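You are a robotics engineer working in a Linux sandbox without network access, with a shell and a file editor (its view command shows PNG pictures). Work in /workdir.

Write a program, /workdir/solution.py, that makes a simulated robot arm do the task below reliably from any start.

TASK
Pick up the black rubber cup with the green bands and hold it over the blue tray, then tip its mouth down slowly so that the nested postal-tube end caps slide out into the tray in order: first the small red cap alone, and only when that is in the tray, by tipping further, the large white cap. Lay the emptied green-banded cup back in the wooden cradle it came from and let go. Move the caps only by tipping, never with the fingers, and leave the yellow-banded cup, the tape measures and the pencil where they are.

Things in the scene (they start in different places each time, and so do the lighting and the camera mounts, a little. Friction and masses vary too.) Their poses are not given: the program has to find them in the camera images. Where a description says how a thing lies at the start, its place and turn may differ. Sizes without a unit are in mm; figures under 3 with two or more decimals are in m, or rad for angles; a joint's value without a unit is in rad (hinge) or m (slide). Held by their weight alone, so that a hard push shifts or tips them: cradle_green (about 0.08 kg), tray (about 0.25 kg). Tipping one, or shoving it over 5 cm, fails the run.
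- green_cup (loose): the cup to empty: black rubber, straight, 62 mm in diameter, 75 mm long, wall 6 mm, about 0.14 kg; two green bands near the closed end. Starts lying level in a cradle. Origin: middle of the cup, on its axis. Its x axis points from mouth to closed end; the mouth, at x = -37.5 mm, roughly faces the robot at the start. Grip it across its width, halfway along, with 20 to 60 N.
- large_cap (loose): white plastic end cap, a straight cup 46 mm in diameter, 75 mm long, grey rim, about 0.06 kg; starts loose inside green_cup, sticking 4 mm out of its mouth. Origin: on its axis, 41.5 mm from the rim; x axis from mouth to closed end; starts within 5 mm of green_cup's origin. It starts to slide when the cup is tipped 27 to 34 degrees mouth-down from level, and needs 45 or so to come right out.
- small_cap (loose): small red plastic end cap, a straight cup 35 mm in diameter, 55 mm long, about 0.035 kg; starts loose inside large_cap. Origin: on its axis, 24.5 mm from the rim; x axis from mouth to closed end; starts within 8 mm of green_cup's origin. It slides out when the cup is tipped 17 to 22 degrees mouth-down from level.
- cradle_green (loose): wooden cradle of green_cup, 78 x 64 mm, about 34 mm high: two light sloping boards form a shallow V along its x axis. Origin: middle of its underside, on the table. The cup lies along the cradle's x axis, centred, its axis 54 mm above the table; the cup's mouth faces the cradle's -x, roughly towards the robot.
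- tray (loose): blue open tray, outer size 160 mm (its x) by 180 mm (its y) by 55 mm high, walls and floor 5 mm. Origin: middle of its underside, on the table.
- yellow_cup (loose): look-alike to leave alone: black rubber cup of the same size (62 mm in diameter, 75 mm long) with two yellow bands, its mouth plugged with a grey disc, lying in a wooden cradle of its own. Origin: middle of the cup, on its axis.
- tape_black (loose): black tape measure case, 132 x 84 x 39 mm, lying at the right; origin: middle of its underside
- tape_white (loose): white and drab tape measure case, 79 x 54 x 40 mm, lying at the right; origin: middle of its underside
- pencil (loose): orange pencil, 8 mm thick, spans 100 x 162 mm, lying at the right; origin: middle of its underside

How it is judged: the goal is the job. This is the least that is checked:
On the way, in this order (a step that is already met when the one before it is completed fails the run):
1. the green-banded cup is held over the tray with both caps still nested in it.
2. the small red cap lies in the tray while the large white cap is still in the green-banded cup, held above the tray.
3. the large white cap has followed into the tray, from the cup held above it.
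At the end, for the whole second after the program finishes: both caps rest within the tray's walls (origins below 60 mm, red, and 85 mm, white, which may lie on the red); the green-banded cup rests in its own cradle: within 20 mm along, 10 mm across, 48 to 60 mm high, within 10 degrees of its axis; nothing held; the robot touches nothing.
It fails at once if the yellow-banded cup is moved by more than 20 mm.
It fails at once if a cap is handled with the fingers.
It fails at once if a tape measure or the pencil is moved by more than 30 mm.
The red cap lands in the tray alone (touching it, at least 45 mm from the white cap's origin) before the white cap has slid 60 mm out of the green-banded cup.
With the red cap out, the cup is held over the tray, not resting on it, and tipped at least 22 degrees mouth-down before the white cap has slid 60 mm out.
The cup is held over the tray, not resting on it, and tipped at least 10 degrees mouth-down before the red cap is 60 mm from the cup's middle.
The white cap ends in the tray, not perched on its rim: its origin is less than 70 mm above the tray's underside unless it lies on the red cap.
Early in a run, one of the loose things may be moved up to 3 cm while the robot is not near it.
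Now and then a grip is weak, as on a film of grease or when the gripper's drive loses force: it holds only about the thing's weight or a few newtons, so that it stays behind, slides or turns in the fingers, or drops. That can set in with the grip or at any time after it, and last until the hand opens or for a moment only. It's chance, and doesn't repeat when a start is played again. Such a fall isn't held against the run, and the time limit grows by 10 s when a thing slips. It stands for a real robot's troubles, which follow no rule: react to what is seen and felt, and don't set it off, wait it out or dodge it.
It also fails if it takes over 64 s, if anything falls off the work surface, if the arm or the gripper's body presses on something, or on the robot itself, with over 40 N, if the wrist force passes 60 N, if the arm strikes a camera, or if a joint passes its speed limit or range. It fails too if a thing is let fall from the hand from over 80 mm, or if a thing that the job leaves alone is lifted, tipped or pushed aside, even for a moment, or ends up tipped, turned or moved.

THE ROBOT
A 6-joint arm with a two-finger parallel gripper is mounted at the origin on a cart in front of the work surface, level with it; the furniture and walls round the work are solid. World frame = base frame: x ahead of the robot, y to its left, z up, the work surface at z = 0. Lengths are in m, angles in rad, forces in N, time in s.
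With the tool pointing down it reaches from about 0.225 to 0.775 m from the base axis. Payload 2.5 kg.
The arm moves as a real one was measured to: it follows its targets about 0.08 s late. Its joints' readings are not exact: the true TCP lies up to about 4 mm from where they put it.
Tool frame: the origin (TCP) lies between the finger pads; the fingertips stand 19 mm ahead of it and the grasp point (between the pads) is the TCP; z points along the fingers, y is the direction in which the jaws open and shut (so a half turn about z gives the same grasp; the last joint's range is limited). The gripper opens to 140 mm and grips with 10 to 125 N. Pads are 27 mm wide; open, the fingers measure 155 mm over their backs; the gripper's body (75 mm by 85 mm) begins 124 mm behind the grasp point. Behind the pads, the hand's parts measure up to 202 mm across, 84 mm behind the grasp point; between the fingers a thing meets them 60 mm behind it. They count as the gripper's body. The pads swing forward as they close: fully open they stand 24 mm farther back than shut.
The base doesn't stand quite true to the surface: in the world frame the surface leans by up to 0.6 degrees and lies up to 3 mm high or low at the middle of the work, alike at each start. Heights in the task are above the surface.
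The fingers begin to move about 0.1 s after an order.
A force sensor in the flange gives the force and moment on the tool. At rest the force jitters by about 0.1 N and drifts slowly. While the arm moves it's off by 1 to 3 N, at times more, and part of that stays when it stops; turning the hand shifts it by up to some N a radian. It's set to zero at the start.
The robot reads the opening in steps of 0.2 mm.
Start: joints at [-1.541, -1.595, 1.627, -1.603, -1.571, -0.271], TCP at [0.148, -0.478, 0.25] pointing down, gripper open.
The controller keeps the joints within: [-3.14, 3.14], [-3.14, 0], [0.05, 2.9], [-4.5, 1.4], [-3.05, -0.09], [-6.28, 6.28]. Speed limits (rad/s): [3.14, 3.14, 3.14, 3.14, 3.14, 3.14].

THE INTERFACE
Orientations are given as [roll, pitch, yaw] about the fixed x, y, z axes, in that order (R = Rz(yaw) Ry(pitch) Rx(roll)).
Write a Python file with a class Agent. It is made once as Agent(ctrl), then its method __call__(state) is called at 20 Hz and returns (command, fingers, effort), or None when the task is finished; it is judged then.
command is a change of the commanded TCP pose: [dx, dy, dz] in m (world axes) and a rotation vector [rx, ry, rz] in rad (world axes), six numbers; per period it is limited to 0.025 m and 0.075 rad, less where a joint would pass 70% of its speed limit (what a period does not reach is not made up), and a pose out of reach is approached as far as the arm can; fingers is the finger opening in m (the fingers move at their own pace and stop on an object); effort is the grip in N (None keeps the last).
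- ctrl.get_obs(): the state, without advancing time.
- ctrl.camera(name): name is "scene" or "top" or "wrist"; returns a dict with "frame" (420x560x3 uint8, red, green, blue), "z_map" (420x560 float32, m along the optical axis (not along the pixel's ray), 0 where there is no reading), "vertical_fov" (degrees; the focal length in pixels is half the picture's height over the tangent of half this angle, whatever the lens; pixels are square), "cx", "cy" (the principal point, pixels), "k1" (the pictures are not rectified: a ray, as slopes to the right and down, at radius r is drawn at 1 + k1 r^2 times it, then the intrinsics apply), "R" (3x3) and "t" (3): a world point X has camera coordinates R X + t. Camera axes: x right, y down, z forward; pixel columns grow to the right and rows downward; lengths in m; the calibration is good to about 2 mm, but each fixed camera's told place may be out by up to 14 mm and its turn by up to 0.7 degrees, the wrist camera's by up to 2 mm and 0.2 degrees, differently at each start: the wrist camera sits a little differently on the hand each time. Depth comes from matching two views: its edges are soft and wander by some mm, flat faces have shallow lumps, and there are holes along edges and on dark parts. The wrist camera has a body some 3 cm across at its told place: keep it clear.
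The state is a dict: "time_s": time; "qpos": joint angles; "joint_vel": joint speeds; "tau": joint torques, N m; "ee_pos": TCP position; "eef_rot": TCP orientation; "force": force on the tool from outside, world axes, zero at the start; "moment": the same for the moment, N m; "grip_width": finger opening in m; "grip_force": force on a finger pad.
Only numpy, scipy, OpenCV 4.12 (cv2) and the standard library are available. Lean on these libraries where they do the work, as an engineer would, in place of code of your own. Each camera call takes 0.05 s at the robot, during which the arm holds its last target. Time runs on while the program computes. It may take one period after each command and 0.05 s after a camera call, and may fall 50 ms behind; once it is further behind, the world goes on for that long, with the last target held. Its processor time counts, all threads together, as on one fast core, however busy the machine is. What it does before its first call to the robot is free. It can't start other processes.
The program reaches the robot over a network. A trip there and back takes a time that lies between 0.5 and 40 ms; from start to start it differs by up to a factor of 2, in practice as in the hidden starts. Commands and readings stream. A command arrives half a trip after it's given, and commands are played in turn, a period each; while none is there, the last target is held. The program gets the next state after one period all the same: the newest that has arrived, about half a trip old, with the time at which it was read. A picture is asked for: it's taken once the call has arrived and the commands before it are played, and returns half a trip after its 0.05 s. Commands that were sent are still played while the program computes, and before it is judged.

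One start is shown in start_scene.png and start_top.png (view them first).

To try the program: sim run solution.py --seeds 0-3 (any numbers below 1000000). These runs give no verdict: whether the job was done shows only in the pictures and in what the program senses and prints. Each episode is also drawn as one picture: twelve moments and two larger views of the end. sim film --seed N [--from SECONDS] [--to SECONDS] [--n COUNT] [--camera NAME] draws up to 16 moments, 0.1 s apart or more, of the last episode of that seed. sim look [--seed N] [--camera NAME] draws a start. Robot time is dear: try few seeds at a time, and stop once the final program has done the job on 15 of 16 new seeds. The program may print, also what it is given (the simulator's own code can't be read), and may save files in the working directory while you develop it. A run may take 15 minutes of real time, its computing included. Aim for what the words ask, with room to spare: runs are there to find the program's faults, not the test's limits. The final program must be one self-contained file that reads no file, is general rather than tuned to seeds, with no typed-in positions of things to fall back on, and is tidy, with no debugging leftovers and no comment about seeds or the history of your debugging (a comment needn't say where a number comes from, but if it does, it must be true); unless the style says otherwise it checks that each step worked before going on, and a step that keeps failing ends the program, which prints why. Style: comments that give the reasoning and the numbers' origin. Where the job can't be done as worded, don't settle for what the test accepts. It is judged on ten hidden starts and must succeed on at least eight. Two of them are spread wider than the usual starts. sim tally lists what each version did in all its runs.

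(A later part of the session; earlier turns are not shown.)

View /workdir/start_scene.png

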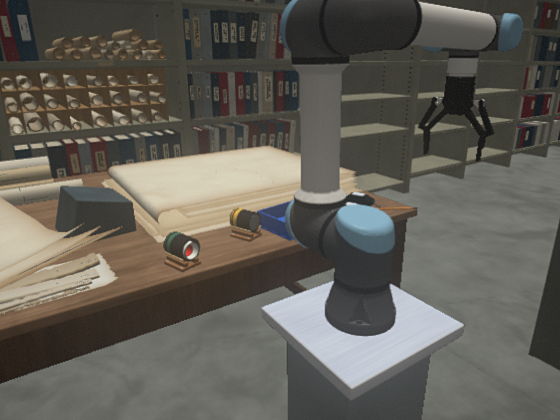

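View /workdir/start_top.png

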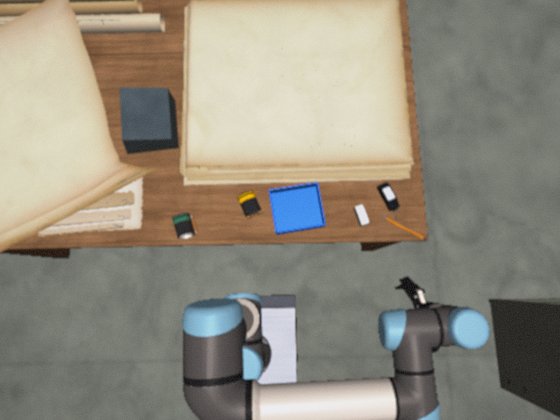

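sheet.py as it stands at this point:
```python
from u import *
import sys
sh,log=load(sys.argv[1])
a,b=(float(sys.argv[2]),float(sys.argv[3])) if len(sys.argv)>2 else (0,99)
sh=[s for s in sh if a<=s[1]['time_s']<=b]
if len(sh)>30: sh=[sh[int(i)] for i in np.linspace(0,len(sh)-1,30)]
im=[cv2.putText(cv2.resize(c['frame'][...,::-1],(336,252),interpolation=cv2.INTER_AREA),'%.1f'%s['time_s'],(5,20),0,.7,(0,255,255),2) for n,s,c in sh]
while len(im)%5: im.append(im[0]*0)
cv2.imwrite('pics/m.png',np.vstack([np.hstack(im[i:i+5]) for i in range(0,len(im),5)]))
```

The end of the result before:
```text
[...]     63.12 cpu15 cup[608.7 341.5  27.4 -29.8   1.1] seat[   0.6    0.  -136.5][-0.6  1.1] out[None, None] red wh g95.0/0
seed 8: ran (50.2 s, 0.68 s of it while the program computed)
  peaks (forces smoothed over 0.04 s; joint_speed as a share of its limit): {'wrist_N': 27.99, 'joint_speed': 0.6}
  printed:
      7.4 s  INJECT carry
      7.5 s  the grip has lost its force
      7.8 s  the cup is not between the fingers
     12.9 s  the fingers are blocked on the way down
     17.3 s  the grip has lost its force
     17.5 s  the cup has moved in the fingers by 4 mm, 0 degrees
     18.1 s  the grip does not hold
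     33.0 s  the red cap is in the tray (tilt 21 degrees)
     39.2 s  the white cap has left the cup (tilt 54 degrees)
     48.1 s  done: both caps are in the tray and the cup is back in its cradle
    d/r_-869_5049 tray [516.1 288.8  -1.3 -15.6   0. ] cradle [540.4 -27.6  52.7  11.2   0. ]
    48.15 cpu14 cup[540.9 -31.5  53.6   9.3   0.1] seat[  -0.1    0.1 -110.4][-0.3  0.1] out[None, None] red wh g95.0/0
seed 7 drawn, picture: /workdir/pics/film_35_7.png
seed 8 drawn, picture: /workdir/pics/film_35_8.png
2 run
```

```bash
cd /workdir; awk 'length>110{print FILENAME": "FNR}' solution.py; sed -n '1,50p' solution.py; sed -n '/^class Agent/,$p' solution.py
```

```text
"""Tip two nested end caps out of the green-banded cup into the tray, red first, and put the cup back.

The top camera says roughly where cup and tray are; all fine measuring is done with the wrist camera.
The cup is gripped from above with that camera on the side of the mouth, so one picture shows how the
cup sits in the fingers, what sticks out of it and what lies in the tray. The cup is tipped in small
steps with a picture after each, so the angles at which the caps slide are observed, not assumed.

Poses are arrays [x, y, z, yaw, tilt]: yaw is the heading from the cup's mouth to its closed end, tilt
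is the angle mouth-down from level (the hand points straight down at tilt 0). Units: m, rad, N, s.
The steps of the job are generators that yield one command per control period.
"""
from itertools import product

import cv2
import numpy as np
from scipy.optimize import least_squares
from scipy.spatial.transform import Rotation

DEG = np.pi / 180
YAW, TILT = 3, 4

# From the task description.
PERIOD = 0.05
CUP_RADIUS, CUP_HALF_LENGTH = 0.031, 0.0375
CRADLE_HALF_LENGTH, CRADLE_AXIS_HEIGHT = 0.039, 0.054
TRAY_SIZE, TRAY_HEIGHT, TRAY_WALL = np.array([0.160, 0.180]), 0.055, 0.005

# Measured in wrist pictures.
BANDS_WIDTH = 0.023         # both green bands and the gap between them
BANDS_FROM_MIDDLE = 0.020   # middle of that stretch, from the cup's middle
RAILS_WIDTH = 0.055         # across the tops of the cradle's two boards

# The arm's readings agree with UR5e link lengths plus a 225 mm tool.
WRIST_BEHIND_TCP, WRIST_SIDE_OFFSET = 0.325, 0.133

GRIP_FORCE = 52.0           # high in the allowed 20-60 N: only friction keeps the cup from pivoting
WEAK_FORCE = 38.0           # a sound grip reads within a few N of what was ordered
OPENING = 0.095             # 16 mm of play on each side of the cup
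GRIP_ABOVE_AXIS = 0.003     # fingertips (19 mm past the TCP) stay 4 mm above the 34 mm cradle
LOOK_DISTANCE = 0.11        # TCP above a cradled cup: the fingertips clear both cups by 60 mm
CARRY_HEIGHT = 0.135        # of the cup's axis: its underside clears the other cup (85 mm) by 19 mm
POUR_HEIGHT = 0.100         # the level cup is 14 mm above the rim, yet the caps fall under 80 mm
POUR_SETBACK = 0.030        # from the tray's middle: 115 mm of run-out for the caps, and the tipped cup
                            # (49 mm to its corner) would still drop clear of the wall behind it
POUR_LANE = 0.026           # the caps land this far either side of the middle, so they don't pile up


class Failure(Exception):
    """A step cannot be done; the program ends."""

class Agent:
    def __init__(self, ctrl):
        self.ctrl = ctrl
        self.state = None
        self.target = self.target_axes = None   # commanded pose of the hand
        self.fingers = self.opening = OPENING   # commanded now; used to go round the cup
        self.holding = self.weak = False
        self.seat = None                        # the held cup's pose in the hand's frame
        self.cradle = None                      # pose of the cup when it lies in its cradle
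        self.table = 0.0                        # height of the surface
        self.tray = None
        self.pouring = None                     # the tray's middle, headed as the cup is for pouring
        self.red_out = self.white_out = self.emptied = False
        self.fault = None                       # what went wrong with the caps, if anything
        self.script = self.job()

    def __call__(self, state):
        self.state = state
        try:
            return next(self.script), self.fingers, GRIP_FORCE
        except StopIteration:
            self.say("done: both caps are in the tray and the cup is back in its cradle")
        except Failure as why:
            self.say(f"failed: {why}")
        return None

    def say(self, text):
        print(f"{self.state['time_s']:5.1f} s  {text}")

    # ------------------------------------------------------------ moving

    def hand_axes(self):
        """The hand's measured axes. The tool's x (the camera's side) faces the mouth and its z is down."""
        return Rotation.from_euler("xyz", self.state["eef_rot"]).as_matrix() * [-1, 1, -1]

    def hand(self):
        """The hand's measured pose."""
        rot = self.hand_axes()
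        return pose(self.state["ee_pos"], hand_yaw(np.arctan2(-rot[0, 1], rot[1, 1])),
                    np.arctan2(rot[2, 0], rot[2, 2]))

    def sync(self):
        """Commands are increments: count them from where the resting hand really is."""
        self.target, self.target_axes = self.hand(), self.hand_axes()

    def step(self, goal):
        """Command one period, then check the grip."""
        turn = Rotation.from_matrix(axes(goal) @ self.target_axes.T).as_rotvec()
        command = np.r_[goal[:3] - self.target[:3], turn]
        self.target, self.target_axes = goal, axes(goal)
        yield command
        if self.holding and self.state["grip_width"] < 2 * CUP_RADIUS - 0.012:
            self.holding = False
            raise BadGrip("the cup is not between the fingers")
        if self.holding and not self.weak and self.state["grip_force"] < WEAK_FORCE:
            self.weak = True
            self.say("the grip has lost its force")

    def wait(self, seconds):
        for _ in range(round(seconds / PERIOD)):
            yield from self.step(self.target)

    def move(self, goal, accel=1.2, tilt_rate=1.0, settle=0.0):
        """Move the hand in a straight line. The default 1.2 m/s^2 acts on the caps like 7 degrees of
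        tilt, well short of the 17 at which one slides. settle lets the lagging arm catch up."""
        goal = pose(goal[:3], hand_yaw(goal[YAW]), goal[TILT])
        # The controller drops what exceeds 0.5 m/s, 1.5 rad/s or 2.2 rad/s at a joint. Lay the path
        # out over one second and stretch it until its peak rates are safely below those.
        path = eased_path(self.target, goal, round(1 / PERIOD))
        reach = np.maximum(np.hypot(path[:, 0], path[:, 1]), WRIST_SIDE_OFFSET)
        base = np.arctan2(path[:, 1], path[:, 0]) - np.arcsin(WRIST_SIDE_OFFSET / reach)

        def peak(*columns):
            return np.linalg.norm(np.diff(np.column_stack(columns), axis=0), axis=1).max() / PERIOD

        seconds = max(peak(path[:, :3]) / 0.45, peak(path[:, YAW:]) / 1.4, peak(path[:, TILT]) / tilt_rate,
                      peak(base) / 1.9, peak(base - path[:, YAW]) / 1.9,
                      np.pi * np.sqrt(distance(self.target, goal) / 2 / accel), PERIOD)
        for point in eased_path(self.target, goal, int(np.ceil(seconds / PERIOD)))[1:]:
            yield from self.step(point)
        yield from self.wait(settle)
        astray = distance(goal, self.hand()) > 0.003 or np.abs(self.hand_axes() - axes(goal)).max() > 1 * DEG
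        if settle >= 0.15 and astray:  # at rest, but the controller has cut the move short
            self.sync()

    def feel(self, motion, limit):
        """Run a motion, but stop where the hand is once something pushes it up by limit newtons."""
        rest = self.state["force"][2]
        for command in motion:
            yield command
            if self.state["force"][2] - rest > limit:
                yield from self.step(at_height(self.target, self.state["ee_pos"][2]))
                return True
        return False

    def held_cup(self):
        cup = shifted(self.target, *self.seat[:3])
        cup[TILT] += self.seat[TILT]
        return cup

    def carry(self, cup, **how):
        """Move the held cup to a pose, allowing for how it sits in the fingers."""
        hand = pose(cup[:3], cup[YAW], cup[TILT] - self.seat[TILT])
        hand[TILT] = reachable_tilt(hand)
        yield from self.move(shifted(hand, *-self.seat[:3]), **how)

    def hold_level(self, height):
        cup = self.held_cup()
        if cup[TILT] > 45 * DEG:  # it may stand over a cap: lift it off that before turning it
            yield from self.carry(at_height(cup, self.table + height))
        yield from self.carry(pose([*cup[:2], self.table + height], cup[YAW]), settle=0.15)

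    def release(self):
        """Open the fingers and draw them back along their own length."""
        self.holding = self.weak = False
        self.fingers = self.opening
        yield from self.wait(0.35)  # 0.1 s until they start, then about 0.15 s of travel
        yield from self.move(shifted(self.target, up=np.clip(0.15 - self.target[2], 0.02, 0.10)))
        self.fingers = OPENING

    # ------------------------------------------------------------ looking

    def look(self):
        """A wrist picture and the cup's pose in it (or None). The hand, black too, is cut out by place."""
        view = View(self.ctrl.camera("wrist"), step=2)
        x, y, z = np.moveaxis(local(view.points, self.hand()), -1, 0)
        fingers = (np.abs(x) < 0.020) & (np.abs(y) > self.state["grip_width"] / 2 - 0.006) & (z > -0.025)
        return view, fit_cup(view, ~fingers & (z < 0.055) & (view.z > -0.02))

    def see_seat(self):
        """A wrist picture, the cup's pose, and that pose in the hand's frame."""
        for _ in range(2):
            view, cup = self.look()
            hand = self.hand()
            if cup is not None and distance(cup, hand) < 0.045:
                axis = axes(hand).T @ axes(cup)[:, 0]
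                return view, cup, pose(local(cup[:3], hand), 0.0, np.arctan2(axis[2], axis[0]))
        raise BadGrip("the cup is not seen in the hand")

    def inspect(self):
        """Look at the held cup, and take note if it has shifted (the fit repeats to about 0.5 degrees)."""
        view, cup, seat = self.see_seat()
        slid, turned = distance(seat, self.seat), seat[TILT] - self.seat[TILT]
        if slid > 0.003 or abs(turned) > 2 * DEG:
            self.say(f"the cup has moved in the fingers by {slid * 1000:.0f} mm, {turned / DEG:.0f} degrees")
            self.seat, self.weak = seat, True
        return view, cup

    def bands_from_afar(self):
        for name in ("top", "scene"):
            view = View(self.ctrl.camera(name))
            bands = find_bands(view, view.workspace(0.13))
            if bands is not None:
                return bands
        return None

    def locate_cup(self, guess):
        """Bring the empty hand over the cup and look until two pictures agree: a dropped cup may roll."""
        # A steep cup shows its bands only from the side: if it is not seen, try these headings and tilts.
        side_views = [(90, 30), (0, 30), (-90, 30), (0, 0)]
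        last = None
        for _ in range(25):
            aim = at_height(guess, CRADLE_AXIS_HEIGHT)
            aim[TILT] = reachable_tilt(shifted(aim, up=LOOK_DISTANCE))
            yield from self.move(shifted(aim, up=LOOK_DISTANCE), accel=2.0, settle=0.2)
            view, cup = self.look()
            if cup is None:
                bands = find_bands(view, view.workspace(0.13))
                if bands is None:
                    bands = self.bands_from_afar()
                if bands is not None and np.linalg.norm(bands[:2] - guess[:2]) > 0.06:
                    guess = pose(bands, 0.0)
                elif side_views:
                    guess = pose(guess[:3], *np.radians(side_views.pop(0)))
                else:
                    break
            elif last is not None and distance(cup, last) < 0.002:
                return view, cup
            else:  # centre on it, and line up with it if it lies down
                guess = pose(cup[:3], cup[YAW]) if abs(cup[TILT]) < 35 * DEG else pose(cup[:3], *guess[YAW:])
            last = cup
        raise Failure("the green-banded cup is not found at rest")

    def tray_rim(self):
        """Points along the outer and inner top edges of the tray's walls."""
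        run, ones = np.linspace(-1, 1, 60), np.ones(60)
        square = np.vstack([np.c_[run, ones], np.c_[run, -ones], np.c_[ones, run], np.c_[-ones, run]])
        edges = np.vstack([square * TRAY_SIZE / 2, square * (TRAY_SIZE / 2 - TRAY_WALL)])
        return self.tray[:3] + np.c_[edges, np.full(len(edges), TRAY_HEIGHT)] @ axes(self.tray).T

    def within_tray(self, points):
        return (np.abs(local(points, self.tray)[..., :2]) < TRAY_SIZE / 2).all(-1)

    def cap_in_tray(self, view, cup, colour):
        """A point on the cap of this colour; None unless it is in the tray and out of the cup.
        The height limit admits the white cap standing on end (80 mm)."""
        points = view.points[eroded(colour) & view.workspace(self.table + 0.09)]
        points = points[self.within_tray(points)]
        if len(points) < 30 or sticking_out(view, cup, colour) is not None:
            return None
        return np.median(points, axis=0)

    def loaded(self, view, cup):
        return not self.white_out and sticking_out(view, cup, view.white) is not None

    def in_cradle(self, cup):
        """Somewhat stricter than the task's 20 mm along, 10 across, 6 in height and 10 degrees."""
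        aligned = axes(cup)[:, 0] @ axes(self.cradle)[:, 0] > np.cos(7 * DEG)
        return aligned and (np.abs(local(cup[:3], self.cradle)) < [0.014, 0.008, 0.0045]).all()

    # ------------------------------------------------------------ the job

    def reach_round(self, cup, grasp):
        """Lower the open fingers on either side of the cup."""
        self.fingers = self.opening
        yield from self.move(shifted(grasp, up=0.085), accel=2.0)
        accel = 0.5
        if self.opening < OPENING - 0.010:
            # A tight fit. The lagging arm runs on after a touch, so creep from the cup's top downwards.
            yield from self.feel(self.move(shifted(grasp, up=0.050), accel=accel, settle=0.1), 12.0)
            accel = 0.06
        yield from self.feel(self.move(grasp, accel=accel, settle=0.1), 12.0)
        _, aside, above = local(self.target[:3], pose(cup[:3], *grasp[YAW:]))
        if above > 0.014:  # the fingertips are not 5 mm past the cup's widest part
            if abs(aside) > 0.001:  # the blocked finger can roll the cup off what it lies against
                yield from self.move(shifted(self.target, 0.0, np.copysign(0.018, aside), 0.002), accel=0.1)
            raise BadGrip("the fingers are blocked on the way down")

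    def pick(self, view, cup):
        """Grip the cup across its middle, wherever it lies, and try the grip with a short lift."""
        rim = np.empty((0, 3))
        if self.within_tray(cup[:3]):
            found = fit_tray(view, self.table, self.target[YAW])  # the fall may have shifted it
            if found and found[1]:
                self.tray = found[0]
            rim = self.tray_rim()
        # A cup on end can be gripped from any side; those square to the tray's walls are tried.
        headings = [cup[YAW]] if abs(cup[TILT]) < 80 * DEG else self.tray[YAW] + np.radians([0, 90, -90])
        grasp, self.opening = max((plan_grasp(view, cup, yaw, rim) for yaw in headings), key=lambda g: g[1])
        yield from self.reach_round(cup, grasp)
        # Close gradually: the pads swing forward as they close and would bang the cup on its support.
        while self.fingers > 2 * CUP_RADIUS - 0.016:
            self.fingers -= 0.004
            yield from self.wait(PERIOD)
        yield from self.wait(0.15)
        _, resting, self.seat = self.see_seat()
        self.holding = True
        # A cup that slips out of this 12 mm lift only settles back where it was.
        yield from self.move(at_height(self.target, self.target[2] + 0.012), accel=0.6, settle=0.15)
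        _, lifted = self.inspect()
        if self.weak:
            back_down = at_height(self.target, self.target[2] - np.clip(lifted[2] - resting[2], 0, 0.012))
            yield from self.feel(self.move(back_down, accel=0.15), 5.0)
            self.holding = False
            raise BadGrip("the grip does not hold")

    def pouring_yaw(self):
        """Pour along the tray's long side, for room. Of the two ways round, take the one with the mouth
        nearer the base: the wrist swings out over the mouth, and so stays within easy reach."""
        bearing = np.arctan2(self.tray[1], self.tray[0])
        return self.tray[YAW] + np.copysign(np.pi / 2, bearing - self.tray[YAW])

    def go_to_tray(self):
        """Hold the cup level over the tray, and measure the tray there: it may have been moved."""
        view, cup = self.inspect()
        if self.pouring is not None and self.within_tray(cup[:3]) and self.loaded(view, cup):
            # Picked out of the tray: stay low, in case the fall has shaken a cap part of the way out.
            yield from self.hold_level(POUR_HEIGHT)
            return self.inspect()
        yield from self.hold_level(CARRY_HEIGHT)
        self.inspect()
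        if self.weak and np.linalg.norm(cup[:2] - self.cradle[:2]) < 0.05:
            raise BadGrip("the grip is too weak to set off with")
        for _ in range(4):
            yield from self.carry(shifted(self.tray, 0.01, 0.0, CARRY_HEIGHT), settle=0.2)
            view, cup = self.inspect()
            tray, plain = fit_tray(view, self.table, self.target[YAW]) or (self.tray, False)
            if plain:
                self.tray = tray
                self.pouring = pose(tray[:3], self.pouring_yaw())
                return view, cup
            self.tray = pose(tray[:3], self.tray[YAW])
        raise Failure("the tray is not plainly seen")

    def tip(self, lane, tilt, rate, withdraw=0.0):
        """Go to a pouring pose and look. The cup rises a little with the tilt, which keeps its lower lip
        near rim height; withdraw draws it up and back from there."""
        if abs(self.seat[TILT]) > 20 * DEG or self.seat[2] < -0.015:  # the pads end at 19 mm
            raise BadGrip("the cup sits too badly in the fingers to pour")
        height = POUR_HEIGHT + 0.012 * max(tilt - 22 * DEG, 0) + withdraw
        cup = shifted(self.pouring, POUR_SETBACK + withdraw / 4, lane, height)
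        cup[TILT] = tilt
        yield from self.carry(cup, accel=0.3, tilt_rate=rate, settle=0.1)
        return self.inspect()

    def pour_red(self):
        """The red cap slides at 17-22 degrees, the white one from 27: go to 14, then degree by degree,
        and only creep beyond 23. Stop tipping as soon as the red cap is in the tray."""
        yield from self.tip(POUR_LANE, 0.0, 18 * DEG)
        tilt, sightings = 14 * DEG, 0
        yield from self.tip(POUR_LANE, tilt, 18 * DEG)
        for _ in range(32):
            view, cup = yield from self.tip(POUR_LANE, tilt, 8 * DEG)
            red = self.cap_in_tray(view, cup, view.red)
            if red is not None and red[2] < self.table + 0.067:  # on end on the floor, it reaches 60 mm
                sightings += 1
                if sightings == 3:  # some 0.4 s after the first: it has landed and stays
                    self.say(f"the red cap is in the tray (tilt {cup[TILT] / DEG:.0f} degrees)")
                    return view, cup
            elif (sticking_out(view, cup, view.white) or 0.0) > 0.015 and tilt > 23.5 * DEG:
                tilt = 20 * DEG  # the white cap has started too early: hold it back
            else:
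                tilt += (1.0 if tilt < 22.5 * DEG else 0.3) * DEG
        raise Failure("the red cap has not come out into the tray")

    def pour_white(self, red):
        """Move to the side the red cap left free and tip on until the white cap has gone. It usually goes
        by 45 degrees, but can wedge in the mouth until nearly 60. Past 45 the cup also withdraws, so that
        the cap does not meet the tray's floor before it is right out."""
        lane = POUR_LANE if red is not None and local(red, self.pouring)[1] < 0 else -POUR_LANE
        yield from self.tip(lane, 20 * DEG, 18 * DEG)
        for degrees in range(24, 70, 3):
            view, cup = yield from self.tip(lane, degrees * DEG, 20 * DEG, 0.0012 * max(degrees - 45, 0))
            if not self.loaded(view, cup):
                yield from self.wait(0.3)  # let it land, then make sure
                if self.loaded(*self.inspect()):
                    continue
                self.white_out = True
                self.say(f"the white cap has left the cup (tilt {cup[TILT] / DEG:.0f} degrees)")
                # Up before levelling, or the lip would sweep a cap that stands on end.
                yield from self.tip(lane, degrees * DEG, 20 * DEG, 0.035)
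                return
        raise Failure("the white cap does not leave the cup")

    def check_caps(self):
        """Level the cup over the tray and see that both caps are in it. The cup hides the far part of
        the tray, so if one is missing, look again from farther out."""
        for along in (0.03, 0.08):
            yield from self.carry(shifted(self.tray, along, 0.0, CARRY_HEIGHT), settle=0.15)
            view, cup = self.inspect()
            missing = [name for name, colour in (("red", view.red), ("white", view.white))
                       if self.cap_in_tray(view, cup, colour) is None]
            if not missing:
                return
        raise Failure(f"no {' or '.join(missing)} cap is seen in the tray")

    def empty_cup(self):
        """Pour whatever is still in the cup; after a slip this resumes from what is seen."""
        view, cup = yield from self.go_to_tray()
        if self.loaded(view, cup) and not self.red_out:
            view, cup = yield from self.pour_red()
            self.red_out = self.loaded(view, cup)
        if not self.red_out:
            raise Failure("the white cap left the cup before the red one was seen alone in the tray")
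        if self.loaded(view, cup):
            yield from self.pour_white(self.cap_in_tray(view, cup, view.red))
        elif not self.white_out:
            self.say("the white cap came out while the cup slipped")
        yield from self.check_caps()

    def glance(self):
        """Inspect if possible. A cup that is felt but not seen still has to be put down."""
        try:
            return self.inspect()[0]
        except BadGrip:
            return self.look()[0]

    def put_back(self):
        """Lay the cup in its cradle and let go."""
        yield from self.hold_level(CARRY_HEIGHT)
        # From 60 mm beyond the cradle the camera sees it past the cup's mouth. Where the cup lay is
        # the finer measure, so it stands unless the cradle has plainly moved.
        yield from self.carry(at_height(shifted(self.cradle, 0.06), self.table + CARRY_HEIGHT), settle=0.15)
        seen = fit_cradle(self.glance(), self.cradle)
        if seen is not None and (distance(seen, self.cradle) > 0.004
                                 or abs(seen[YAW] - self.cradle[YAW]) > 4 * DEG):
            self.say(f"the cradle has moved by {distance(seen, self.cradle) * 1000:.0f} mm")
            self.cradle = seen
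        yield from self.carry(shifted(self.cradle, up=0.04), settle=0.15)
        self.glance()
        # Quickly to 8 mm short of touching (a cup the hand could not quite level touches earlier), then
        # slowly until it is felt. The force reading is off by up to 3 N in motion, hence the limits.
        short = 0.008 + CUP_HALF_LENGTH * abs(np.sin(self.held_cup()[TILT]))
        if not (yield from self.feel(self.carry(shifted(self.cradle, up=short), accel=0.6), 8.0)):
            yield from self.feel(self.carry(shifted(self.cradle, up=-0.001), accel=0.08, settle=0.1), 4.0)
        yield from self.release()

    def attempt(self, view, cup):
        """One grip's worth of the job. Whatever happens, it ends with the hand open and clear."""
        try:
            yield from self.pick(view, cup)
            if not self.emptied and self.fault is None:
                yield from self.empty_cup()
                self.emptied = True
        except BadGrip as why:
            self.say(why)
        except Failure as why:  # reported once the cup is safely back
            self.fault = why
        try:
            yield from (self.put_back() if self.holding else self.release())
        except BadGrip as why:
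            self.say(why)
            yield from self.release()

    def job(self):
        self.sync()
        found = fit_tray(View(self.ctrl.camera("top")), self.table, 0.0)
        bands = self.bands_from_afar()
        if bands is None or found is None:
            raise Failure("the fixed cameras do not show both the green-banded cup and the tray")
        self.tray = found[0]
        view, cup = yield from self.locate_cup(pose(bands, 0.0))
        self.cradle = pose(cup[:3], cup[YAW])
        self.table = self.tray[2] = cup[2] - CRADLE_AXIS_HEIGHT
        for _ in range(8):
            yield from self.attempt(view, cup)
            view, cup = yield from self.locate_cup(pose(self.target[:3], self.target[YAW]))
            if self.in_cradle(cup):
                if self.fault is not None:
                    raise self.fault
                if self.emptied:
                    return
        raise self.fault or Failure("eight grips were not enough to empty the cup and put it back")
```

```bash
cd /workdir; sim run solution.py --seeds 100-115
```

```text
seed 100: ran (27.37 s)
  peaks (forces smoothed over 0.04 s; joint_speed as a share of its limit): {'wrist_N': 9.52, 'joint_speed': 0.6}
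  printed:
     13.7 s  the red cap is in the tray (tilt 18 degrees)
     17.2 s  the white cap has left the cup (tilt 36 degrees)
     26.0 s  done: both caps are in the tray and the cup is back in its cradle
seed 101: ran (29.64 s)
  peaks (forces smoothed over 0.04 s; joint_speed as a share of its limit): {'wrist_N': 6.95, 'joint_speed': 0.6}
  printed:
     15.9 s  the red cap is in the tray (tilt 21 degrees)
     19.9 s  the white cap has left the cup (tilt 39 degrees)
     28.3 s  done: both caps are in the tray and the cup is back in its cradle
seed 102: ran (29.99 s)
  peaks (forces smoothed over 0.04 s; joint_speed as a share of its limit): {'wrist_N': 7.32, 'joint_speed': 0.6}
  printed:
     15.2 s  the red cap is in the tray (tilt 20 degrees)
     19.3 s  the white cap has left the cup (tilt 39 degrees)
     28.6 s  done: both caps are in the tray and the cup is back in its cradle
seed 103: ran (33.03 s)
  peaks (forces smoothed over 0.04 s; joint_speed as a share of its limit): {'wrist_N': 9.89, 'joint_speed': 0.6}
  printed:
     16.5 s  the red cap is in the tray (tilt 22 degrees)
     23.1 s  the white cap has left the cup (tilt 57 degrees)
     31.7 s  done: both caps are in the tray and the cup is back in its cradle
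seed 104: ran (33.67 s)
  peaks (forces smoothed over 0.04 s; joint_speed as a share of its limit): {'wrist_N': 12.79, 'joint_speed': 0.6}
  printed:
     16.9 s  the red cap is in the tray (tilt 21 degrees)
     23.1 s  the white cap has left the cup (tilt 54 degrees)
     32.3 s  done: both caps are in the tray and the cup is back in its cradle
seed 105: ran (29.32 s)
  peaks (forces smoothed over 0.04 s; joint_speed as a share of its limit): {'wrist_N': 11.41, 'joint_speed': 0.6}
  printed:
     15.4 s  the red cap is in the tray (tilt 21 degrees)
     19.4 s  the white cap has left the cup (tilt 38 degrees)
     28.0 s  done: both caps are in the tray and the cup is back in its cradle
seed 106: ran (28.72 s)
  peaks (forces smoothed over 0.04 s; joint_speed as a share of its limit): {'wrist_N': 10.53, 'joint_speed': 0.6}
  printed:
     14.7 s  the red cap is in the tray (tilt 21 degrees)
     19.1 s  the white cap has left the cup (tilt 42 degrees)
     27.4 s  done: both caps are in the tray and the cup is back in its cradle
seed 107: ran (27.58 s)
  peaks (forces smoothed over 0.04 s; joint_speed as a share of its limit): {'wrist_N': 13.16, 'joint_speed': 0.6}
  printed:
     14.3 s  the red cap is in the tray (tilt 19 degrees)
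     17.9 s  the white cap has left the cup (tilt 36 degrees)
     26.2 s  done: both caps are in the tray and the cup is back in its cradle
seed 108: ran (28.51 s)
  peaks (forces smoothed over 0.04 s; joint_speed as a share of its limit): {'wrist_N': 6.68, 'joint_speed': 0.59}
  printed:
     14.7 s  the red cap is in the tray (tilt 21 degrees)
     18.7 s  the white cap has left the cup (tilt 39 degrees)
     27.1 s  done: both caps are in the tray and the cup is back in its cradle
seed 109: ran (31.77 s)
  peaks (forces smoothed over 0.04 s; joint_speed as a share of its limit): {'wrist_N': 10.55, 'joint_speed': 0.6}
  printed:
      5.9 s  the grip has lost its force
      6.3 s  the cup has moved in the fingers by 12 mm, -0 degrees
      6.4 s  the grip does not hold
     18.7 s  the red cap is in the tray (tilt 19 degrees)
     22.2 s  the white cap has left the cup (tilt 36 degrees)
     30.4 s  done: both caps are in the tray and the cup is back in its cradle
seed 110: ran (31.62 s)
  peaks (forces smoothed over 0.04 s; joint_speed as a share of its limit): {'wrist_N': 8.88, 'joint_speed': 0.6}
  printed:
     15.4 s  the red cap is in the tray (tilt 21 degrees)
     21.7 s  the white cap has left the cup (tilt 54 degrees)
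     30.3 s  done: both caps are in the tray and the cup is back in its cradle
seed 111: ran (32.25 s)
  peaks (forces smoothed over 0.04 s; joint_speed as a share of its limit): {'wrist_N': 11.81, 'joint_speed': 0.6}
  printed:
     15.9 s  the red cap is in the tray (tilt 23 degrees)
     22.5 s  the white cap has left the cup (tilt 57 degrees)
     30.9 s  done: both caps are in the tray and the cup is back in its cradle
seed 112: ran (34.84 s)
  peaks (forces smoothed over 0.04 s; joint_speed as a share of its limit): {'wrist_N': 7.84, 'joint_speed': 0.6}
  printed:
     17.7 s  the red cap is in the tray (tilt 23 degrees)
     24.3 s  the white cap has left the cup (tilt 57 degrees)
     33.5 s  done: both caps are in the tray and the cup is back in its cradle
seed 113: ran (27.9 s)
  peaks (forces smoothed over 0.04 s; joint_speed as a share of its limit): {'wrist_N': 11.69, 'joint_speed': 0.59}
  printed:
     14.1 s  the red cap is in the tray (tilt 19 degrees)
     18.1 s  the white cap has left the cup (tilt 39 degrees)
     26.6 s  done: both caps are in the tray and the cup is back in its cradle
seed 114: ran (27.66 s)
  peaks (forces smoothed over 0.04 s; joint_speed as a share of its limit): {'wrist_N': 14.89, 'joint_speed': 0.6}
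  printed:
     14.1 s  the red cap is in the tray (tilt 20 degrees)
     18.1 s  the white cap has left the cup (tilt 39 degrees)
     26.3 s  done: both caps are in the tray and the cup is back in its cradle
seed 115: ran (32.52 s)
  peaks (forces smoothed over 0.04 s; joint_speed as a share of its limit): {'wrist_N': 8.23, 'joint_speed': 0.6}
  printed:
      5.4 s  the grip has lost its force
      6.5 s  the grip does not hold
     19.1 s  the red cap is in the tray (tilt 19 degrees)
     22.8 s  the white cap has left the cup (tilt 36 degrees)
     31.2 s  done: both caps are in the tray and the cup is back in its cradle
seed 100 drawn, picture: /workdir/pics/film_51_100.png
seed 101 drawn, picture: /workdir/pics/film_51_101.png
seed 102 drawn, picture: /workdir/pics/film_51_102.png
seed 103 drawn, picture: /workdir/pics/film_51_103.png
seed 104 drawn, picture: /workdir/pics/film_51_104.png
seed 105 drawn, picture: /workdir/pics/film_51_105.png
seed 106 drawn, picture: /workdir/pics/film_51_106.png
seed 107 drawn, picture: /workdir/pics/film_51_107.png
seed 108 drawn, picture: /workdir/pics/film_51_108.png
seed 109 drawn, picture: /workdir/pics/film_51_109.png
seed 110 drawn, picture: /workdir/pics/film_51_110.png
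seed 111 drawn, picture: /workdir/pics/film_51_111.png
seed 112 drawn, picture: /workdir/pics/film_51_112.png
seed 113 drawn, picture: /workdir/pics/film_51_113.png
seed 114 drawn, picture: /workdir/pics/film_51_114.png
seed 115 drawn, picture: /workdir/pics/film_51_115.png
16 run
```

```bash
cd /workdir; python3 -c "
import cv2,numpy as np
im=[]
for s in range(100,116):
  a=cv2.imread(f'pics/film_51_{s}.png')[675:]
  im.append(cv2.putText(np.hstack([cv2.resize(a[:,:600],(300,225),interpolation=3),a[140:365,720:1090]]),str(s),(5,215),0,.7,(0,255,255),2))
im+= [im[0]*0]*2
cv2.imwrite('pics/m.png',np.vstack([np.hstack(im[i:i+3]) for i in range(0,18,3)]))"; sim film --seed 112 --from 16 --to 27.5 --n 16 --camera wrist; sim tally
```

View /workdir/pics/m.png

View /workdir/pics/part_3_112.png

```text
picture: /workdir/pics/part_3_112.png
version 1, p0.py: 1 runs, on seeds 1; peak wrist force 0 N, highest fall 0 mm, largest shift of a thing to be left alone 0 mm
version 2, p1.py: 2 runs, on seeds 1-2; peak wrist force 1 N, highest fall 0 mm, largest shift of a thing to be left alone 0 mm
version 3, dev.py: 6 runs, on seeds 1-4; peak wrist force 14 N, highest fall 31 mm, largest shift of a thing to be left alone 0 mm
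version 4, dev.py: 6 runs, on seeds 4-9; peak wrist force 12 N, highest fall 32 mm, largest shift of a thing to be left alone 0 mm
version 5, inj.py: 20 runs, on seeds 4-9; peak wrist force 64 N, highest fall 70 mm, largest shift of a thing to be left alone 0 mm
version 6, solution.py as it stands: 16 runs, on seeds 100-115; peak wrist force 15 N, highest fall 35 mm, largest shift of a thing to be left alone 0 mm
```

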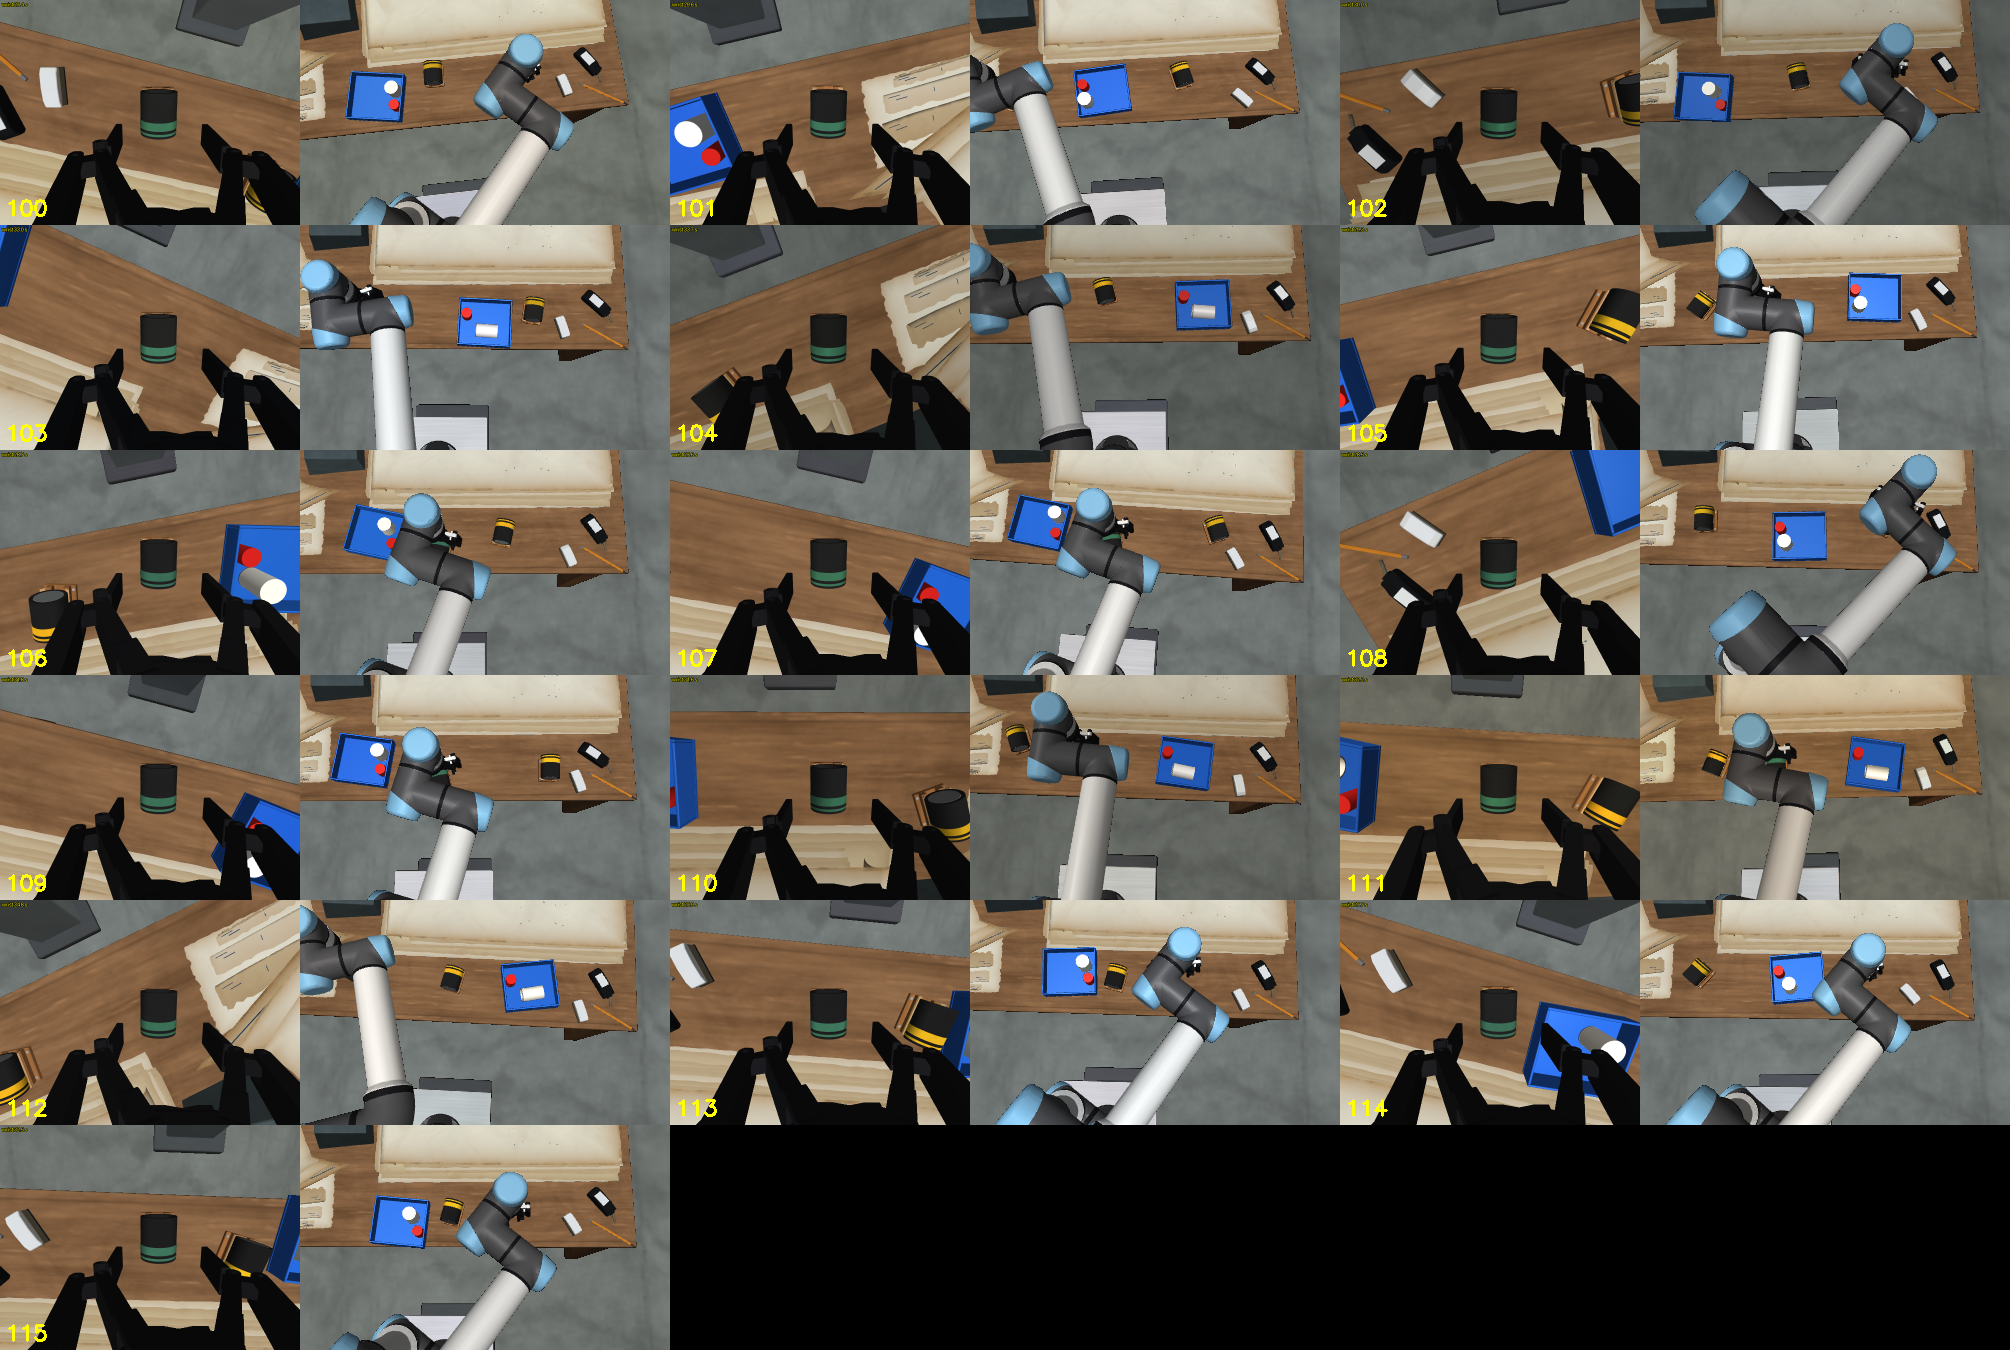

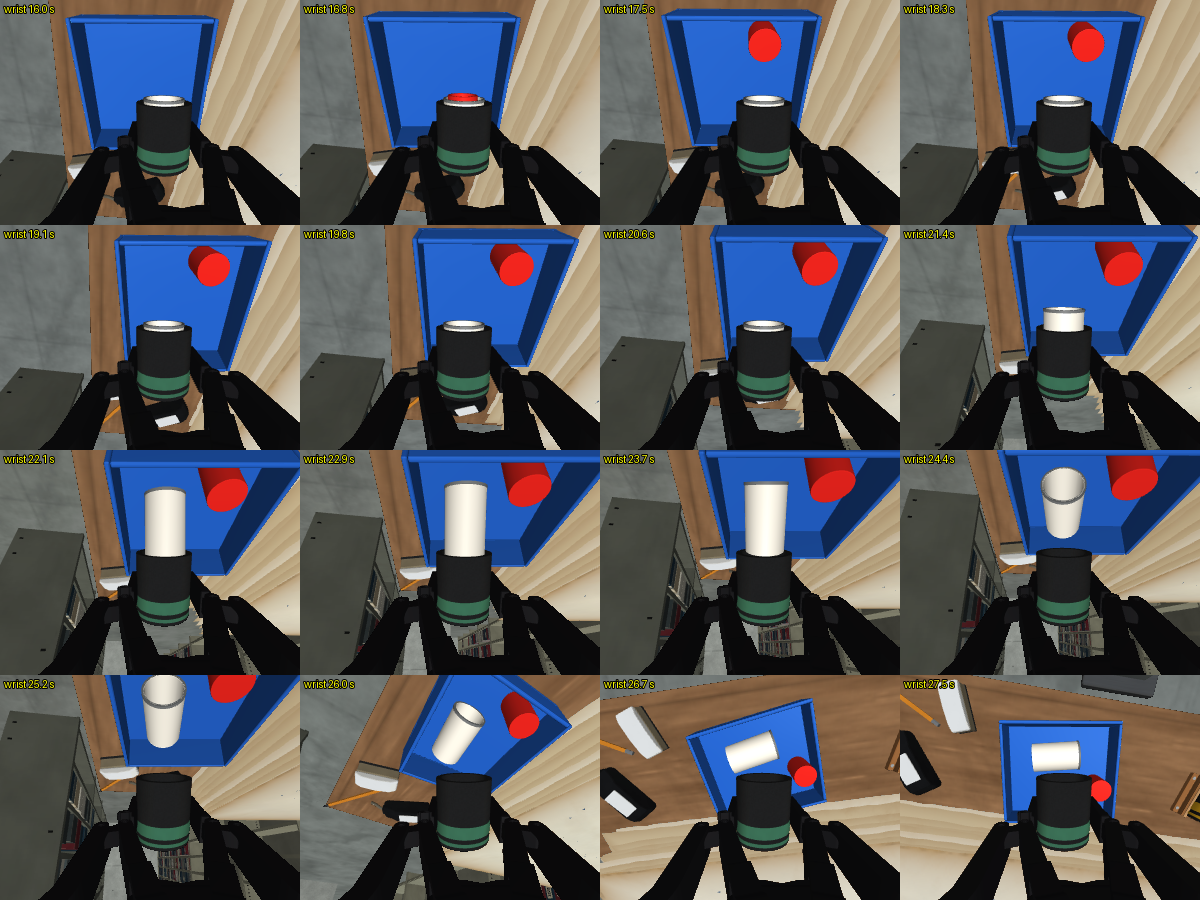

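```bash
cd /workdir; rm -rf d __pycache__ p0.py p1.py t[1-4].py u.py lg.py sheet.py ed.py edh.py dev.py inj.py plan.json; ls; sim tally | tail -1
```

```text
pics
solution.py
start_scene.png
start_top.png
version 6, solution.py as it stands: 16 runs, on seeds 100-115; peak wrist force 15 N, highest fall 35 mm, largest shift of a thing to be left alone 0 mm
```

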